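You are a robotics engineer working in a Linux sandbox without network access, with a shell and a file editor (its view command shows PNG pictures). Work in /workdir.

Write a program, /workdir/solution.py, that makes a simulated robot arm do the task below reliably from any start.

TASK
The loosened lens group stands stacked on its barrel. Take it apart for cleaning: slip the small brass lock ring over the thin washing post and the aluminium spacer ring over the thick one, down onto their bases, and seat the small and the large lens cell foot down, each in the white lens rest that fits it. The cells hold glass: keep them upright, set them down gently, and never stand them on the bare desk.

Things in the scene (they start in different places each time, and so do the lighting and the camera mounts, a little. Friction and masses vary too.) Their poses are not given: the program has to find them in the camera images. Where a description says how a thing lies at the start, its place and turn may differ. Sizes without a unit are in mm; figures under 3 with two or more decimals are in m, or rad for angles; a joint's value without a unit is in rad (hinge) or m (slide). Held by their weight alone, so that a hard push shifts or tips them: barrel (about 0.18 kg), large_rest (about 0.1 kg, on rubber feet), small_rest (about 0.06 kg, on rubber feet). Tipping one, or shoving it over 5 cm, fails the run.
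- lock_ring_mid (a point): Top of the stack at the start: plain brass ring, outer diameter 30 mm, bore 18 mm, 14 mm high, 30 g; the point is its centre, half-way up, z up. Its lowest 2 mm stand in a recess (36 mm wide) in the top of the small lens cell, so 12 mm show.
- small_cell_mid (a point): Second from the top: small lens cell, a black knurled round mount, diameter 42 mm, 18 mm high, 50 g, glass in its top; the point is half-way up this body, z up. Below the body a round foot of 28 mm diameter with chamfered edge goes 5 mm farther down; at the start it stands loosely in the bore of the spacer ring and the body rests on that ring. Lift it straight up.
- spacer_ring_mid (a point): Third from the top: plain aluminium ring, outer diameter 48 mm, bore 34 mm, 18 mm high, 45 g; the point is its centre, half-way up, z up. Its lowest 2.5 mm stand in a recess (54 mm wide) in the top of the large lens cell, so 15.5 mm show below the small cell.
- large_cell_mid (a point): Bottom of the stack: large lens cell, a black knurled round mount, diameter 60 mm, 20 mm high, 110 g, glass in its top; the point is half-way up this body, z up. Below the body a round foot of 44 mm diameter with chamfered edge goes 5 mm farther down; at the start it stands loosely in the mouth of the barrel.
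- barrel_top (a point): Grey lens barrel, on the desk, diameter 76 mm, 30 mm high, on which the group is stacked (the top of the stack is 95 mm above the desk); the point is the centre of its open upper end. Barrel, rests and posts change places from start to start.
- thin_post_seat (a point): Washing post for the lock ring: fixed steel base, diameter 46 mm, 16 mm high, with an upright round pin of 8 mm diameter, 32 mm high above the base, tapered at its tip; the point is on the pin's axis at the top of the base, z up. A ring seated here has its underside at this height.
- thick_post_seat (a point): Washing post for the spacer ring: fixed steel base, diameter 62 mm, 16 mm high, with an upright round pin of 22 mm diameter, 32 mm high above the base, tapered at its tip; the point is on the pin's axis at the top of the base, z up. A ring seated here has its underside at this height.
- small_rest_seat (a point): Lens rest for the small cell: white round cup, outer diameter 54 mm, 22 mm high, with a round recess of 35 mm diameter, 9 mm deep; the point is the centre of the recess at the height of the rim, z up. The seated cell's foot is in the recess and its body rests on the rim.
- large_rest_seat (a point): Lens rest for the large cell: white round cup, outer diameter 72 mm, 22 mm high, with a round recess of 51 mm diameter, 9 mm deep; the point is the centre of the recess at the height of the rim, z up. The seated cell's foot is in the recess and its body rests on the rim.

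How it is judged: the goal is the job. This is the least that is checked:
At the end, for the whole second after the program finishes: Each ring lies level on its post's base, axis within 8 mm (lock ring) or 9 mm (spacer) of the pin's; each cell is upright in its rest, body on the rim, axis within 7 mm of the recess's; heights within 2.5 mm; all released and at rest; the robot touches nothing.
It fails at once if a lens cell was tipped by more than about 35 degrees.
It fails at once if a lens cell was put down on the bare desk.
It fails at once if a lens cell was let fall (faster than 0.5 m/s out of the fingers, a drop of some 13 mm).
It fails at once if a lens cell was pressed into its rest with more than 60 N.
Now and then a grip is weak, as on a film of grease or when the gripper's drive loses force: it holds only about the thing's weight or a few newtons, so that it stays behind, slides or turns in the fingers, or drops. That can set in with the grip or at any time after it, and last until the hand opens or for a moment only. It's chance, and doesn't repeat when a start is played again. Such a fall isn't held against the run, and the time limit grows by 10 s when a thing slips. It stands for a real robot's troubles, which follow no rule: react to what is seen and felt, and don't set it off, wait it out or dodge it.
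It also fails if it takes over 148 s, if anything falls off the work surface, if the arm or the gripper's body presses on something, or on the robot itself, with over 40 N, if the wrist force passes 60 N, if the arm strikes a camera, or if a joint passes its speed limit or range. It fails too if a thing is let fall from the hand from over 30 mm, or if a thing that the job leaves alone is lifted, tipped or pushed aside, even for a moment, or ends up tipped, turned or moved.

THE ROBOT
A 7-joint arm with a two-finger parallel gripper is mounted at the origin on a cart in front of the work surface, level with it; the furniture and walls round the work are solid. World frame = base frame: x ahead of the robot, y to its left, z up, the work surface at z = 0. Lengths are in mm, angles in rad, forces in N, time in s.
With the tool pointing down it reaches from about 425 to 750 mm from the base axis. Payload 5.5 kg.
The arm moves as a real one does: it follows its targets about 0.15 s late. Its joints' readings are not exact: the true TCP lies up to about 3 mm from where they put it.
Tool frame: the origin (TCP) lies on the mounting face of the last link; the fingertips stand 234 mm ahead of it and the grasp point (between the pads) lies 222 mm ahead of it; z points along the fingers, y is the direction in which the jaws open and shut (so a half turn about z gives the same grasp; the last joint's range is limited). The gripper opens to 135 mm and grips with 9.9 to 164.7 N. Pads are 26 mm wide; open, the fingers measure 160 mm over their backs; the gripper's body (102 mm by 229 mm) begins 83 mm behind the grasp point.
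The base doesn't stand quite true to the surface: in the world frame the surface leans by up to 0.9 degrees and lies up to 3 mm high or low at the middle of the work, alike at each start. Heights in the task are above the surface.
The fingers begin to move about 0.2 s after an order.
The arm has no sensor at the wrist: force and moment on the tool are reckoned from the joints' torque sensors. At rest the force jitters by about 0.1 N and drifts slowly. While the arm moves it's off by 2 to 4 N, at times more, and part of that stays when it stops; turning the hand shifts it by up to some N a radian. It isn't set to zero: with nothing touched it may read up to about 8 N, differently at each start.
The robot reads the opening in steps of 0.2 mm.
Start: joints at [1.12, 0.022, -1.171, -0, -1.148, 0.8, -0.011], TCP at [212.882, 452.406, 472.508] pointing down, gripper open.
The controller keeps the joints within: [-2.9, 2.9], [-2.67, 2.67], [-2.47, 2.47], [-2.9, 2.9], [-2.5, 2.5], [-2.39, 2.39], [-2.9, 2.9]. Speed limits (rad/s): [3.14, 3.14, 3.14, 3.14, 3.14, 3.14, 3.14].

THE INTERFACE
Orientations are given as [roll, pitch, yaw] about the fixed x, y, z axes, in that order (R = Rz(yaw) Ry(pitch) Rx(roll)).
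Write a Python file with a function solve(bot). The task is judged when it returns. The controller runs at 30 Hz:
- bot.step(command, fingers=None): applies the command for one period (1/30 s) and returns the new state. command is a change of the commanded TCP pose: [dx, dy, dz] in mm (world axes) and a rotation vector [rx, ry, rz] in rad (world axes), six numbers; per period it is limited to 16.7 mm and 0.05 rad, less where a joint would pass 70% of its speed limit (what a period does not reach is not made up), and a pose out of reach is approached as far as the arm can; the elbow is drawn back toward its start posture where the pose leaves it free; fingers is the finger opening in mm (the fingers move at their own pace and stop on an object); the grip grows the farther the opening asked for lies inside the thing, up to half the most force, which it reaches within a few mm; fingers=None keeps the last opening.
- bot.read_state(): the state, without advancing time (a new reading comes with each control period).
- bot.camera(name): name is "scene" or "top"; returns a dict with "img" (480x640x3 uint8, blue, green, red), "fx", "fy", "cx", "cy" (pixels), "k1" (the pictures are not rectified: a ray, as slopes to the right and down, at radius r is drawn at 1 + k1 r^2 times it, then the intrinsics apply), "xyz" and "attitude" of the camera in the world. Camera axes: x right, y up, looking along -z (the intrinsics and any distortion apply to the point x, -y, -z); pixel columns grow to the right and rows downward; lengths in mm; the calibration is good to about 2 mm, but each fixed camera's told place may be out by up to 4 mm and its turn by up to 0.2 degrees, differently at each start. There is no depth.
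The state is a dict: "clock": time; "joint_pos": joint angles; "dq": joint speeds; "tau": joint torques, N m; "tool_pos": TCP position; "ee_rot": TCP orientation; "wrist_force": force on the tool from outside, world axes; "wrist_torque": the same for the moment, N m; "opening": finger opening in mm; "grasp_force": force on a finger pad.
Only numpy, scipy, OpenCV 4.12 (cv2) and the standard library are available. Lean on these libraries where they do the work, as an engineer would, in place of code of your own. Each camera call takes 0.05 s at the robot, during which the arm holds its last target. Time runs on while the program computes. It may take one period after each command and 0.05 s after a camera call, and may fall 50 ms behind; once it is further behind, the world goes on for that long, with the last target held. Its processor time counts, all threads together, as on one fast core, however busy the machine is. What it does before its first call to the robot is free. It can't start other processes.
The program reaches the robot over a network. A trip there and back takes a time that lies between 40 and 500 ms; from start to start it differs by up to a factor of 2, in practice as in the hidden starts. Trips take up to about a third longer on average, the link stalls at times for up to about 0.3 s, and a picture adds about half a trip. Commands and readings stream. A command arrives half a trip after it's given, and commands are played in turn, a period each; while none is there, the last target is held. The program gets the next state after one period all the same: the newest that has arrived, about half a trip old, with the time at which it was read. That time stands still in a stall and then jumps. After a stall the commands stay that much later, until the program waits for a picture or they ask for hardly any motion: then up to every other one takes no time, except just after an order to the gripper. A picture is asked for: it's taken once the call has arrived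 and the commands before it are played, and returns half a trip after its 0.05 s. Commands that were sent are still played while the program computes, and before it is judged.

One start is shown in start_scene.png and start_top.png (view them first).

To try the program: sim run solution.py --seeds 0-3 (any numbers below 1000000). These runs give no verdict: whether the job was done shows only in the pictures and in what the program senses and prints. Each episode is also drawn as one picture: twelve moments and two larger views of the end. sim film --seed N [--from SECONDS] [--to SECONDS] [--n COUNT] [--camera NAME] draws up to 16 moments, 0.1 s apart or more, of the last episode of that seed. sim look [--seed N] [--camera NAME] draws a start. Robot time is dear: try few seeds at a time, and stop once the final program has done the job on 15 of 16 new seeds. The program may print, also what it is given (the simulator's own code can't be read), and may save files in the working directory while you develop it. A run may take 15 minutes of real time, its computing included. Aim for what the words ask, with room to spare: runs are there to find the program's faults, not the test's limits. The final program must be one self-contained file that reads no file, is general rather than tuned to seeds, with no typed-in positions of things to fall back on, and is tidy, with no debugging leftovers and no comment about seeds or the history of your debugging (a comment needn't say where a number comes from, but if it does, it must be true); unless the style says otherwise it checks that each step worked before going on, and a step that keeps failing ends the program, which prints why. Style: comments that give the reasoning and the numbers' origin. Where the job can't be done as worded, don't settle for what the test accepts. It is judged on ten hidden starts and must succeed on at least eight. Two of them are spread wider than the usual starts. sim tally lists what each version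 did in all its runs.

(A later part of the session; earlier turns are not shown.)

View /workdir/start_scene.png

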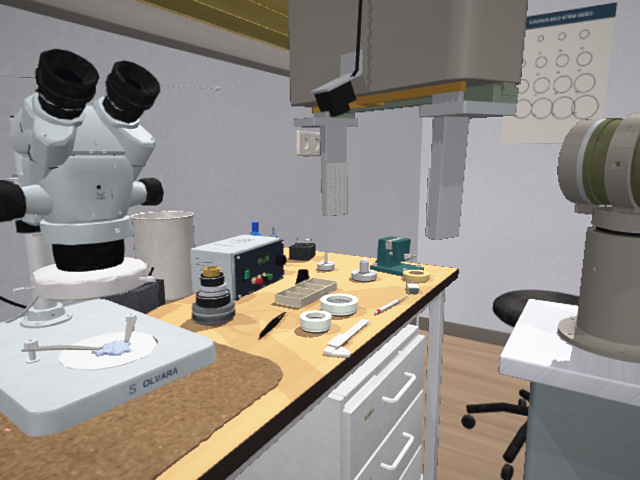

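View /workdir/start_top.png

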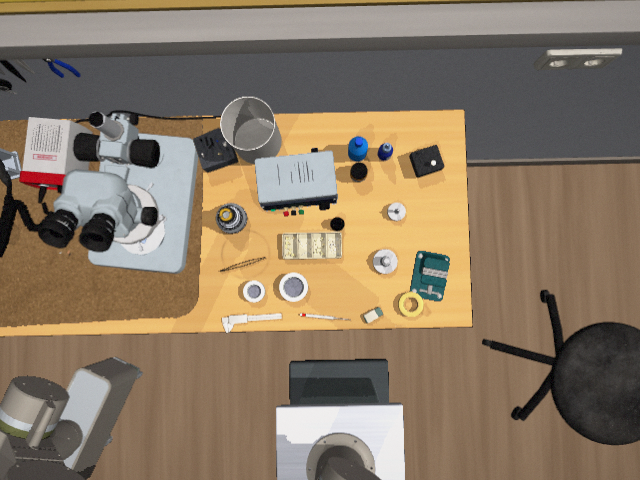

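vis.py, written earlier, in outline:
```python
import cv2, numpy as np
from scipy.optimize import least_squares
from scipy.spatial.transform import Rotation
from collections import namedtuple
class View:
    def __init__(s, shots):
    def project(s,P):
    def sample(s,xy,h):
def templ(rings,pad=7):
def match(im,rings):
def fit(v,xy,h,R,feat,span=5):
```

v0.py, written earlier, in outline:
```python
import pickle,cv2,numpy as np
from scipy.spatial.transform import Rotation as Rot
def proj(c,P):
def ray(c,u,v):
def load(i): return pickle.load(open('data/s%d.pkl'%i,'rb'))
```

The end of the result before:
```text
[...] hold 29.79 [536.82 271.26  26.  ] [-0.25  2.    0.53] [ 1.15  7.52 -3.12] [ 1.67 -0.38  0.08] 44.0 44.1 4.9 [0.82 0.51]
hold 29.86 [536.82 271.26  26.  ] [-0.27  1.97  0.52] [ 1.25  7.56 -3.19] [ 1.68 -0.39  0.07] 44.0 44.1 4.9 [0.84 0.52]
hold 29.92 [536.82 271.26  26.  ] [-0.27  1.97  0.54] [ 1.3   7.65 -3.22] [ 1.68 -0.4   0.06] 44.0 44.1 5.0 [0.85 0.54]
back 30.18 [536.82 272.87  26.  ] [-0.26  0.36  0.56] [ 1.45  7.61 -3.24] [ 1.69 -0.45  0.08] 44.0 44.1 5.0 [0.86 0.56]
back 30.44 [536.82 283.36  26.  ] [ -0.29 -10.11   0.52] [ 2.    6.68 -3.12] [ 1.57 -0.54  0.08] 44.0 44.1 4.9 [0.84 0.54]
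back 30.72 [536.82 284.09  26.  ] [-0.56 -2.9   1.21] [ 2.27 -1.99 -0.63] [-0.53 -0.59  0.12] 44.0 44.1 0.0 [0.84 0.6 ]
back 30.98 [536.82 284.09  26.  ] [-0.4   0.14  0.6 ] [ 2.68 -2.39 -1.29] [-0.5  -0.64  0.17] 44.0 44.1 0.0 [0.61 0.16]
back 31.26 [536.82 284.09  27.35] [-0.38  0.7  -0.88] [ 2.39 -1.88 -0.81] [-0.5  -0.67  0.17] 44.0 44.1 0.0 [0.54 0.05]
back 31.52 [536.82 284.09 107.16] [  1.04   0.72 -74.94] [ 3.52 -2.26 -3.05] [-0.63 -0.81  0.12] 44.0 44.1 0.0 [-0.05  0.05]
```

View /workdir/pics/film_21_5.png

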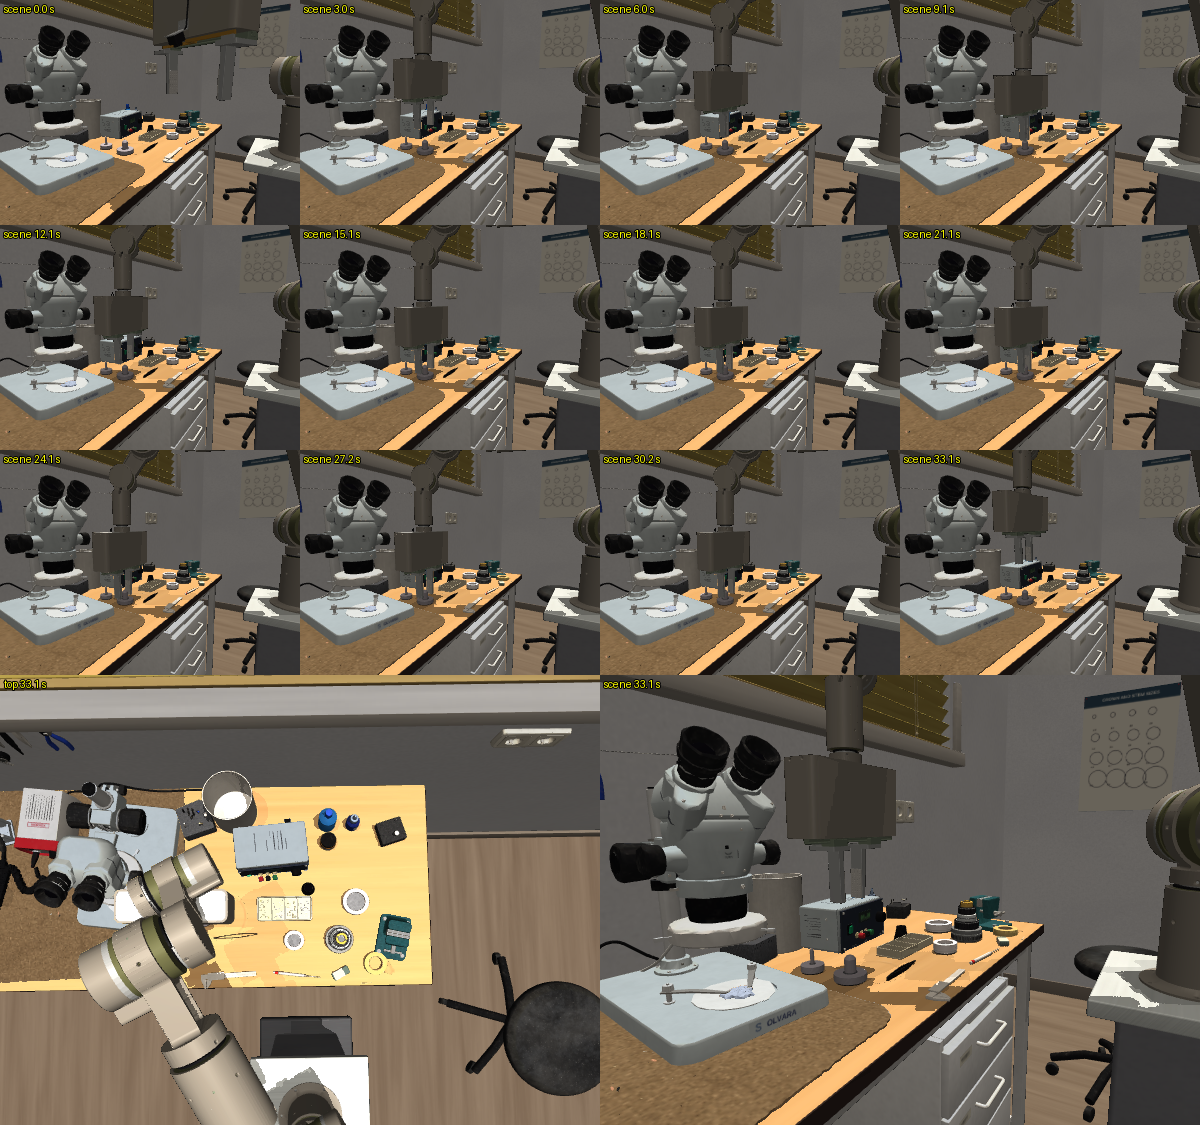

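```bash
cd /workdir; mkdir -p runs; cat > hook.py <<'E'

_solve=solve
def solve(bot):
    import pickle,glob
    class B:
        log=[];pics=[];g=135
        def read_state(s): return bot.read_state()
        def step(s,c,fingers=None):
            if fingers is not None: s.g=fingers
            st=bot.step(c,fingers); s.log.append(dict(st,c=np.array(c),g=s.g)); return st
        def camera(s,n):
            c=bot.camera(n); s.pics.append(dict(c,name=n,i=len(s.log))); return c
    b=B()
    try: _solve(b)
    finally:
        f='/workdir/runs/r%.2f.pkl'%b.pics[0]['xyz'][0]; print('SAVED',f); pickle.dump((b.log,b.pics),open(f,'wb'))
E
cat > run.sh <<'E'
#!/bin/bash
# run.sh file seeds
cat $1 hook.py > dev.py; sim run dev.py --seeds $2 > last.log; python3 - <<'P'
import re,os
t=open('last.log').read(); print(re.sub(r' *SAVED.*\n|  printed:\n|\(forces smoothed.*?\)','',t))
for b in re.split(r'(?m)^(?=seed \d+:)',t):
    m=re.match(r'seed (\d+):',b); f=re.search(r'SAVED (\S+)',b)
    if m and f and os.path.exists(f[1]): os.rename(f[1],'runs/%s.pkl'%m[1])
P
E
chmod +x run.sh
cat > e2_body.py <<'E'
class Arm:
    def __init__(s,bot):
        s.bot=bot; s.st=bot.read_state(); s.p=np.array(s.st['tool_pos'])-[0,0,234]; s.yaw=(s.st['ee_rot'][2])%(2*np.pi)-np.pi; s.log=[]; s.g=135
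    def step(s,d=(0,0,0),r=0,g=None):
        if g is not None: s.g=g
        s.st=s.bot.step([*d,0,0,r],g); s.p=s.p+d; s.yaw+=r; s.log.append(s.st)
    def tip(s): return s.st['tool_pos']+Rotation.from_euler('xyz',s.st['ee_rot']).apply([0,0,234])
    def wait(s,t,g=None):
        for i in range(int(t*30)): s.step(g=g if i==0 else None)
    def move(s,p,yaw=None,v=250):
        p0=s.p; d=np.array(p)-s.p; r=0 if yaw is None else yaw-s.yaw; y0=s.yaw
        n=int(30*max(.5,np.linalg.norm(d)/v,abs(r)/.85))+1
        for w in (.5-.5*np.cos(np.linspace(0,np.pi,n+1)))[1:]:
            q=p0+d*w
            q[:2]*=max(1,min(425,np.hypot(*p[:2]),np.hypot(*p0[:2]))/np.hypot(*q[:2])); s.step(q-s.p,y0+r*w-s.yaw)
    def F(s,n=5): return np.mean([l['wrist_force'] for l in s.log[-n:]],0)
    def down(s,z,v):
        f=s.F()
        while s.p[2]>z:
            s.step((0,0,-v/30))
            if s.st['wrist_force'][2]-f[2]>4:
                t=s.tip(); s.step((0,0,t[2]-s.p[2])); return t
def solve(bot):
    np.set_printoptions(precision=2,suppress=True)
    o=survey(View([bot.camera('top')])); a=Arm(bot); offs=[]
    for k,d in (('thick',22),('thin',8)):
        p=o[k]; a.step(g=d+26); a.move([*p,125],.6); a.move([*p,25],v=120); A=[];b=[]
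        for yaw in (.6,-.9):
            a.move(a.p,yaw); a.wait(.4)
            while a.st['grasp_force']<.2 and a.st['opening']>d-3: a.step(g=max(a.g-.4,d-4))
            u=np.array([-np.sin(yaw),np.cos(yaw)]); t=a.tip(); op=a.st['opening']; f=a.log[-4]['wrist_force']
            a.wait(.2,d+26); df=(a.F(2)-f)[:2]@u; A.append(u); b.append(u@t[:2]-np.sign(df)*-1*(op-d)/2); print(op,df)
        q=np.linalg.solve(A,b); a.move([*q,23]); a.wait(.4,d+12); t=a.down(5,5)
        print('PROBE',k,p,q-p,t[2]-16); offs.append([*(q-p),t[2]-16]); a.move([*q,125],v=150)
    off=np.mean(offs,0)
    for k,d,zg,zp,ent in (('thin',30,86,21,36),('srest',42,69,26,10),('thick',48,53,22,36),('lrest',60,35,27,10)):
        s=o['stack']+off[:2]; p=o[k]+off[:2]
        a.step(g=d+18); a.move([*s,125],0); a.move([*s,zg+off[2]],v=100); a.wait(.3)
        while a.g>d-1: a.step(g=max(d-1,a.g-.7))
        a.wait(.7); t0=a.tip(); print(k,a.st['opening'],a.st['grasp_force'],t0); a.move([*s,125],v=70); a.move([*p,125],v=180); a.move([*p,zp+ent+off[2]],v=90); a.wait(.5)
        t=a.down(zp-10,6); print('  placed',t,t[2]-zp-(t0[2]-zg),a.st['opening'],a.st['grasp_force'],a.st['clock']); a.wait(.2); bot.camera('scene'); a.wait(.6,d+14); a.move([*p,125],v=130)
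        a.move([270,350*np.sign(p[1]+s[1]),135]); a.wait(.2); bot.camera('top'); bot.camera('scene')
E
cat vis.py e2_body.py > e2.py; ./run.sh e2.py 6-7;  ./run.sh e2.py 12-13
```

```text
seed 6: ran (97.73 s, 0.05 s of it while the program computed)
  peaks : {'wrist_N': 29.49, 'joint_speed': 0.53}
    28.5 23.052503144644096
    21.85 -9.36348719215531
    PROBE thick [482.75 174.92] [-2.3   2.45] 1.753394383271484
    12.920000000000002 10.125560056373475
    7.980000000000001 -1.173562147596638
    PROBE thin [456.4  255.56] [-2.23  1.92] 1.1371548676989107
    thin 29.26 11.930221716021947 [ 539.29 -123.14   87.92]
      placed [454.05 257.99  19.21] -3.7072687006051694 29.26 11.985858901574602 43.5167
    srest 41.61 23.448654994062963 [ 539.06 -123.65   70.64]
      placed [533.26 249.61  23.95] -3.6869100837846247 41.61 23.475188832526328 58.8333
    thick 47.5 25.057156771736118 [ 538.92 -123.79   55.05]
      placed [480.48 177.32  20.99] -3.053437012044583 47.5 25.053817739435544 78.1667
    lrest 59.660000000000004 24.55446233652765 [ 539.   -123.75   36.92]
      placed [ 647.51 -237.16   30.03] 1.1104953516723697 59.660000000000004 24.575806900975294 92.35
seed 7: ran (91.87 s)
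  peaks : {'wrist_N': 33.09, 'joint_speed': 0.56}
    25.080000000000002 24.96398664924931
    26.6 -5.876525529223481
    PROBE thick [426.57 303.36] [-2.76  0.09] 1.0693092542708769
    14.820000000000002 18.863308711725807
    10.830000000000002 -9.612834482795664
    PROBE thin [ 630.94 -203.7 ] [-3.37  1.54] 4.7205475684471025
    thin 29.640000000000004 24.314355883975622 [461.57 -66.08  89.02]
      placed [ 627.93 -202.84   24.25] 0.23446090201849756 29.640000000000004 24.306258055330545 40.0583
    srest 41.61 22.7701879106462 [462.2  -66.21  71.96]
      placed [483.36 192.3   26.29] -2.6702046540021627 41.61 22.774277315475047 54.125
    thick 47.690000000000005 30.98413893574616 [461.71 -66.11  56.28]
      placed [423.8  303.84  21.6 ] -3.6809263918853787 47.690000000000005 31.031600756105036 73.25
    lrest 59.47 21.177760362625122 [461.92 -65.86  38.18]
      placed [454.38 103.15  28.94] -1.239242264554946 59.47 21.198517084121704 86.85
seed 6 drawn, picture: /workdir/pics/film_23_6.png
seed 7 drawn, picture: /workdir/pics/film_23_7.png
2 run

seed 12: ran (100.01 s, 0.11 s of it while the program computed)
  peaks : {'wrist_N': 35.01, 'joint_speed': 0.42}
    22.8 -5.066013123924889
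    26.03 -13.081653258878857
    PROBE thick [445.13  -7.58] [-1.55 -1.51] 3.705930195476242
    8.740000000000002 -10.577498269225407
    15.200000000000001 -10.996443921442474
    PROBE thin [458.48 294.77] [-3.04 -2.42] 0.8403693419099909
    thin 29.26 8.798076706007123 [ 650.35 -187.22   88.31]
      placed [456.41 292.56  19.19] -4.1162351969414885 29.26 8.82628830615431 44.8
    srest 41.42000000000001 20.746340978475928 [ 649.81 -186.89   71.18]
      placed [516.9  239.95  24.61] -3.5681742521270507 41.42000000000001 20.73416732593614 60.7833
    thick 47.690000000000005 31.751391202317947 [ 649.73 -186.22   55.05]
      placed [442.82  -9.88  22.73] -1.3204005178471618 47.690000000000005 31.766057746717706 80.2333
    lrest 59.47 23.774095258582975 [ 649.58 -186.25   37.49]
      placed [542.97 -92.02  28.51] -0.9832828844534447 59.47 23.801161270033617 94.625
seed 13: ran (94.12 s, 0.05 s of it while the program computed)
  peaks : {'wrist_N': 27.37, 'joint_speed': 0.55}
    26.03 23.6205300353341
    26.410000000000004 -11.782116578954998
    PROBE thick [451.77 108.76] [-3.48  0.14] 2.527094880501352
    11.4 10.143360893183178
    13.870000000000001 -12.673781585434483
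    PROBE thin [529.14 254.49] [-3.85 -0.03] 0.8030658944203424
    thin 29.640000000000004 26.046798987372313 [490.59 -79.06  88.05]
      placed [525.69 254.23  19.27] -3.7787339078684 29.640000000000004 26.08956008014502 42.6583
    srest 41.61 22.366752850794 [490.07 -78.84  71.05]
      placed [459.26 198.47  25.42] -2.629970224857203 41.61 22.386150124511914 56.9583
    thick 47.5 18.63626725068457 [489.76 -79.62  55.22]
      placed [448.19 108.42  22.03] -2.189829789820692 47.5 18.677959702722546 75.0083
    lrest 59.660000000000004 26.13275184558006 [489.76 -79.65  37.27]
      placed [ 626.57 -185.08   30.1 ] 0.8294141420269625 59.660000000000004 26.161453258391703 88.875
seed 12 drawn, picture: /workdir/pics/film_25_12.png
seed 13 drawn, picture: /workdir/pics/film_25_13.png
2 run
```

```bash
cd /workdir; ls runs; python3 - <<'E'
from vis import *; import pickle
rows=[]
for n in (6,7,12,13):
    L,P=pickle.load(open('runs/%d.pkl'%n,'rb')); T=[View([p]) for p in P if p['name']=='top']; o=survey(T[0])
    G=np.stack(np.meshgrid(np.arange(50,-50,-.5),np.arange(50,-50,-.5),indexing='ij'),-1)
    rows.append(np.hstack([v.sample(o['stack']+G,h) for v,h in zip(T,(95,83,65,50,30))]+[T[-1].sample(o[k]+G,35) for k in ('thin','srest','thick','lrest')]))
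cv2.imwrite('o.png',np.vstack(rows))
cv2.imwrite('o2.png',np.vstack([np.hstack([v.img for v in T[1:3]]),np.hstack([v.img for v in T[3:5]])]))
E
```

View /workdir/o.png

View /workdir/o2.png

View /workdir/pics/film_25_12.png

```text
12.pkl
13.pkl
6.pkl
7.pkl
[ WARN:0@1.195] global loadsave.cpp:1063 imwrite_ Unsupported depth image for selected encoder is fallbacked to CV_8U.
```

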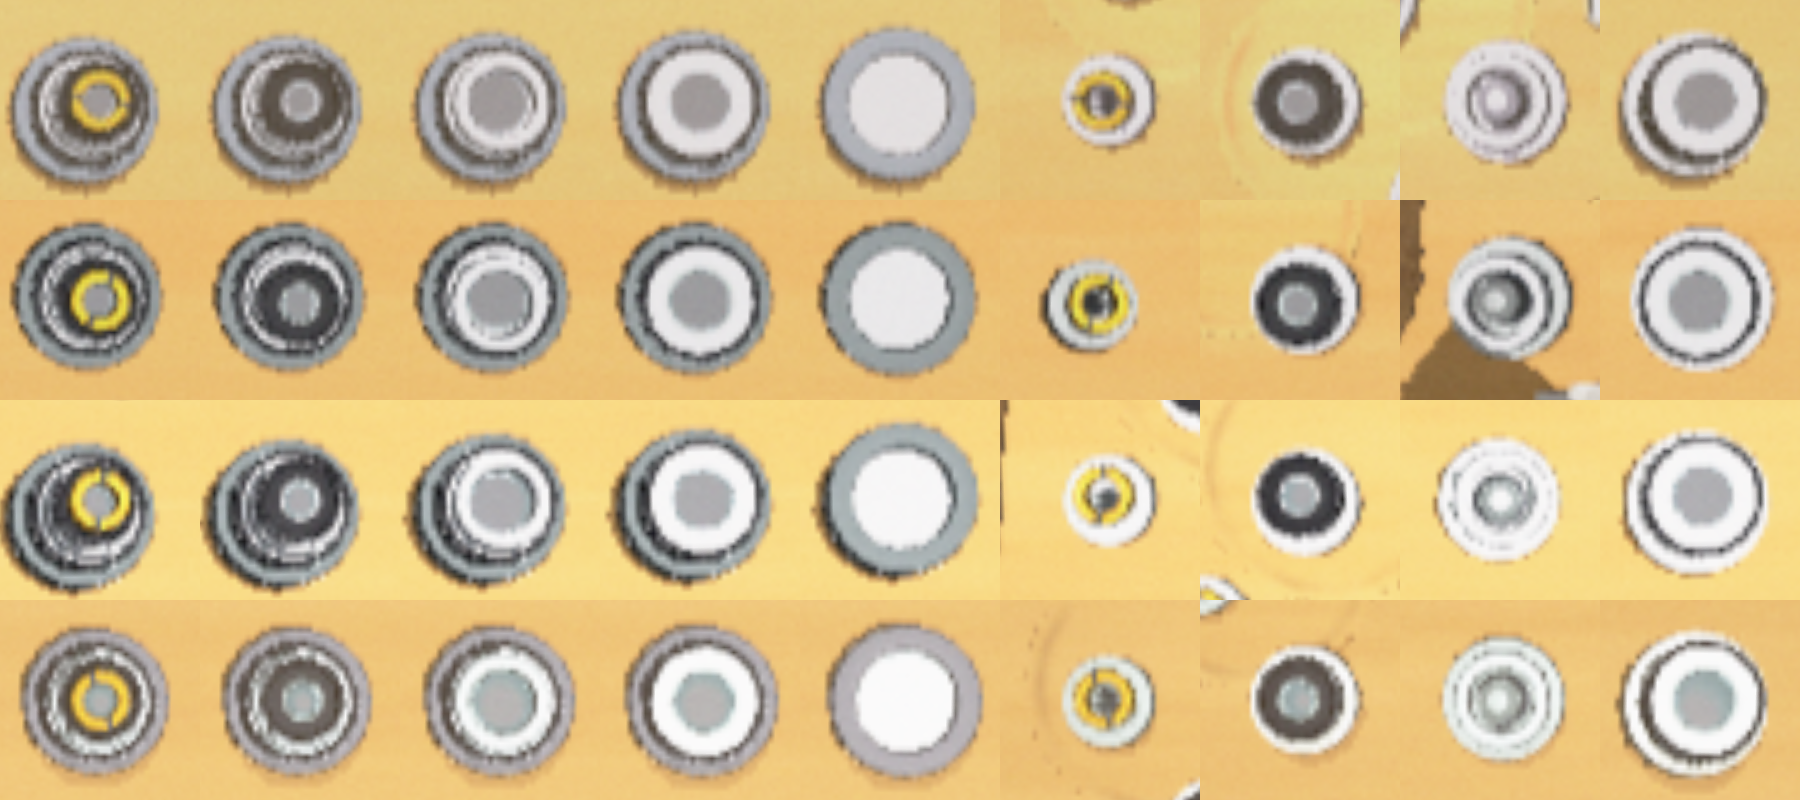

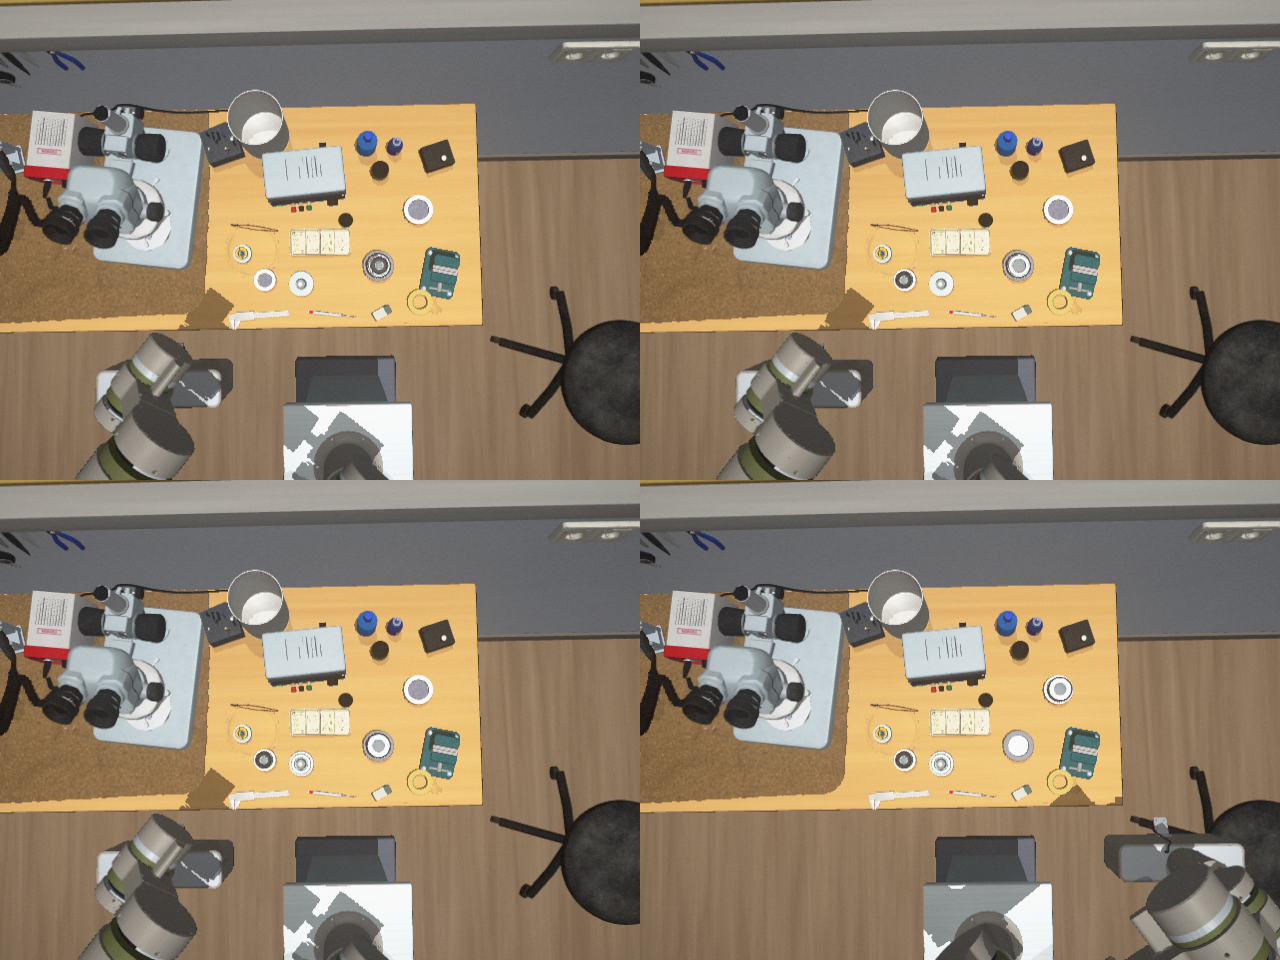

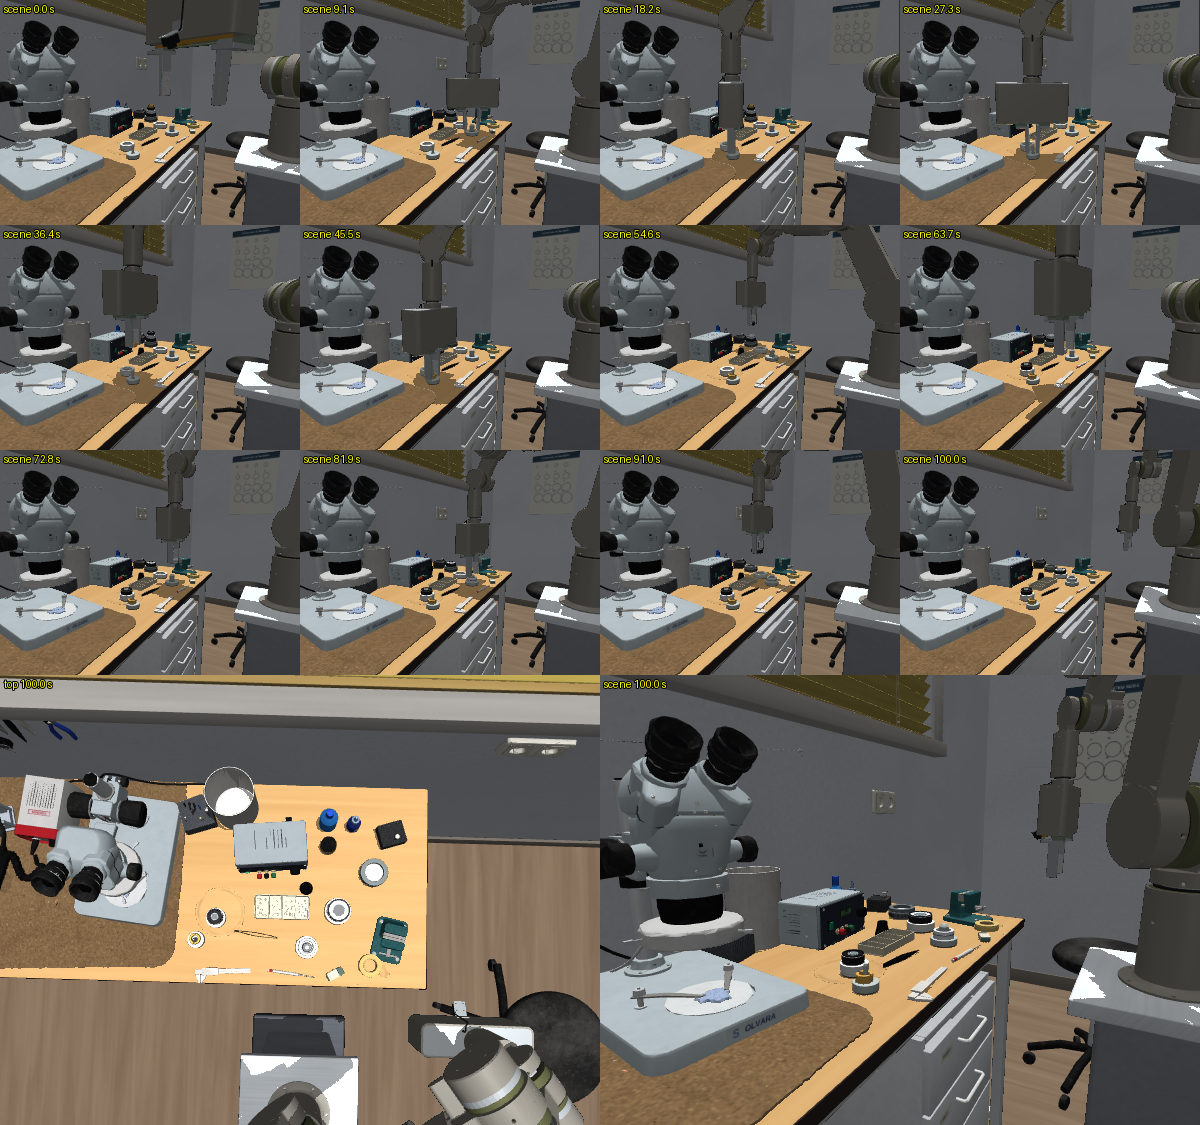

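```bash
cd /workdir; python3 - <<'E'
from v0 import *
np.set_printoptions(precision=4,suppress=True)
D=np.array([(482.75,175,1.75),(456,255,1.14),(427,303,1.07),(631,-204,4.72),(445,-8,3.7),(458,295,.84),(452,109,2.53),(529,254,.8)])
A=np.c_[np.ones(8),D[:,0]-550,D[:,1]];c=np.linalg.lstsq(A,D[:,2],rcond=None)[0];print(c,A@c-D[:,2])
for n in (6,7,12,13):
    L,P=pickle.load(open('runs/%d.pkl'%n,'rb')); F=np.array([l['wrist_force'] for l in L]);F-=F[0];m=np.linalg.norm(F,axis=1)
    from scipy.signal import find_peaks
    print(n,[(round(L[i]['clock']),F[i].round().astype(int).tolist()) for i in find_peaks(m,height=10,distance=30)[0]])
t=[p for p in P if p['name']=='top'][-1]; print(L[t['i']-1]['tool_pos'])
for z in (220,250):
  for px in ((513,338),(527,338),(480,365),(603,365)):
    r=ray(t,*px); print(z,t['xyz']+r*(z-t['xyz'][2])/r[2])
d=load(0);s=d['scene'][0];R=Rot.from_euler('xyz',d['s']['ee_rot']);o=R.inv().apply(s['xyz']-d['s']['tool_pos'])
for n,b,y in (('cam low',(1378,1015),0),('cam out',(1290,915),0),('cam c',(1328,990),0),('tip',(1380,1440),67.5),('T',(1210,1088),80),('T',(1462,1085),67.5),('body',(1197,1000),114)):
    r=R.inv().apply(ray(s,b[0]/4-.38,30+(b[1]-800)/4-.38)); print(n,(o+r*(-y-o[1])/r[1]).round(),[(o+r*(x-o[0])/r[0]).round() for x in (-85,-51,0)])
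E
```

```text
[ 3.1368 -0.0048 -0.0094] [ 0.0712  0.0605 -0.1795 -0.0621  0.018  -0.0239  0.0579  0.058 ]
6 [(6, [-10, 25, 8]), (11, [-11, -7, 6]), (14, [-4, -7, 26]), (20, [-7, 10, 2]), (28, [-4, -7, 20]), (44, [0, -4, 20]), (59, [-3, -3, 16]), (68, [0, -3, 12]), (78, [1, -4, 16]), (87, [3, -3, 10]), (93, [2, -3, 14])]
7 [(6, [-17, 22, 5]), (10, [-7, -9, 2]), (13, [-4, -4, 24]), (20, [1, 33, 12]), (24, [-10, -12, 4]), (27, [-5, -1, 14]), (40, [-2, -1, 12]), (55, [-4, -3, 14]), (73, [-3, -3, 14]), (87, [-4, -3, 15])]
12 [(12, [-11, -12, 9]), (14, [-5, 4, 31]), (21, [7, -11, -1]), (25, [-11, -13, 14]), (45, [-4, -1, 17]), (61, [-5, -1, 14]), (81, [-9, 3, 33]), (95, [-6, 3, 15])]
13 [(6, [-9, 28, 3]), (11, [-6, -7, 11]), (13, [-1, 2, 28]), (20, [-5, 16, 1]), (25, [-11, -11, 19]), (28, [1, 1, 20]), (43, [0, 1, 20]), (57, [0, 0, 16]), (75, [-2, 1, 19]), (89, [-1, 3, 12])]
[ 276.6634 -346.5056  372.1946]
220 [ 334.442  -347.9036  220.    ]
220 [ 333.8762 -377.3139  220.    ]
220 [ 279.5859 -276.8598  220.    ]
220 [ 274.5737 -534.7933  220.    ]
250 [ 338.3609 -338.5088  250.    ]
250 [ 337.8094 -367.1734  250.    ]
250 [ 284.8956 -269.2662  250.    ]
250 [ 280.0104 -520.6601  250.    ]
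cam low [-53.   0. 140.] [array([-85.,  42., 147.]), array([-51.,  -2., 140.]), array([  0., -69., 128.])]
cam out [-75.   0. 123.] [array([-85.,  15., 126.]), array([-51., -34., 115.]), array([   0., -107.,   99.])]
cam c [-65.   0. 136.] [array([-85.,  27., 141.]), array([-51., -20., 133.]), array([  0., -90., 120.])]
tip [ -1. -68. 234.] [array([-85.,  42., 222.]), array([-51.,  -2., 227.]), array([  0., -69., 234.])]
T [-43. -80. 147.] [array([-85., -14., 155.]), array([-51., -68., 148.]), array([   0., -148.,  139.])]
T [ 26. -68. 144.] [array([-85.,  65., 161.]), array([-51.,  24., 156.]), array([  0., -36., 148.])]
body [ -25. -114.  121.] [array([-85., -18., 137.]), array([-51., -72., 128.]), array([   0., -154.,  114.])]
```

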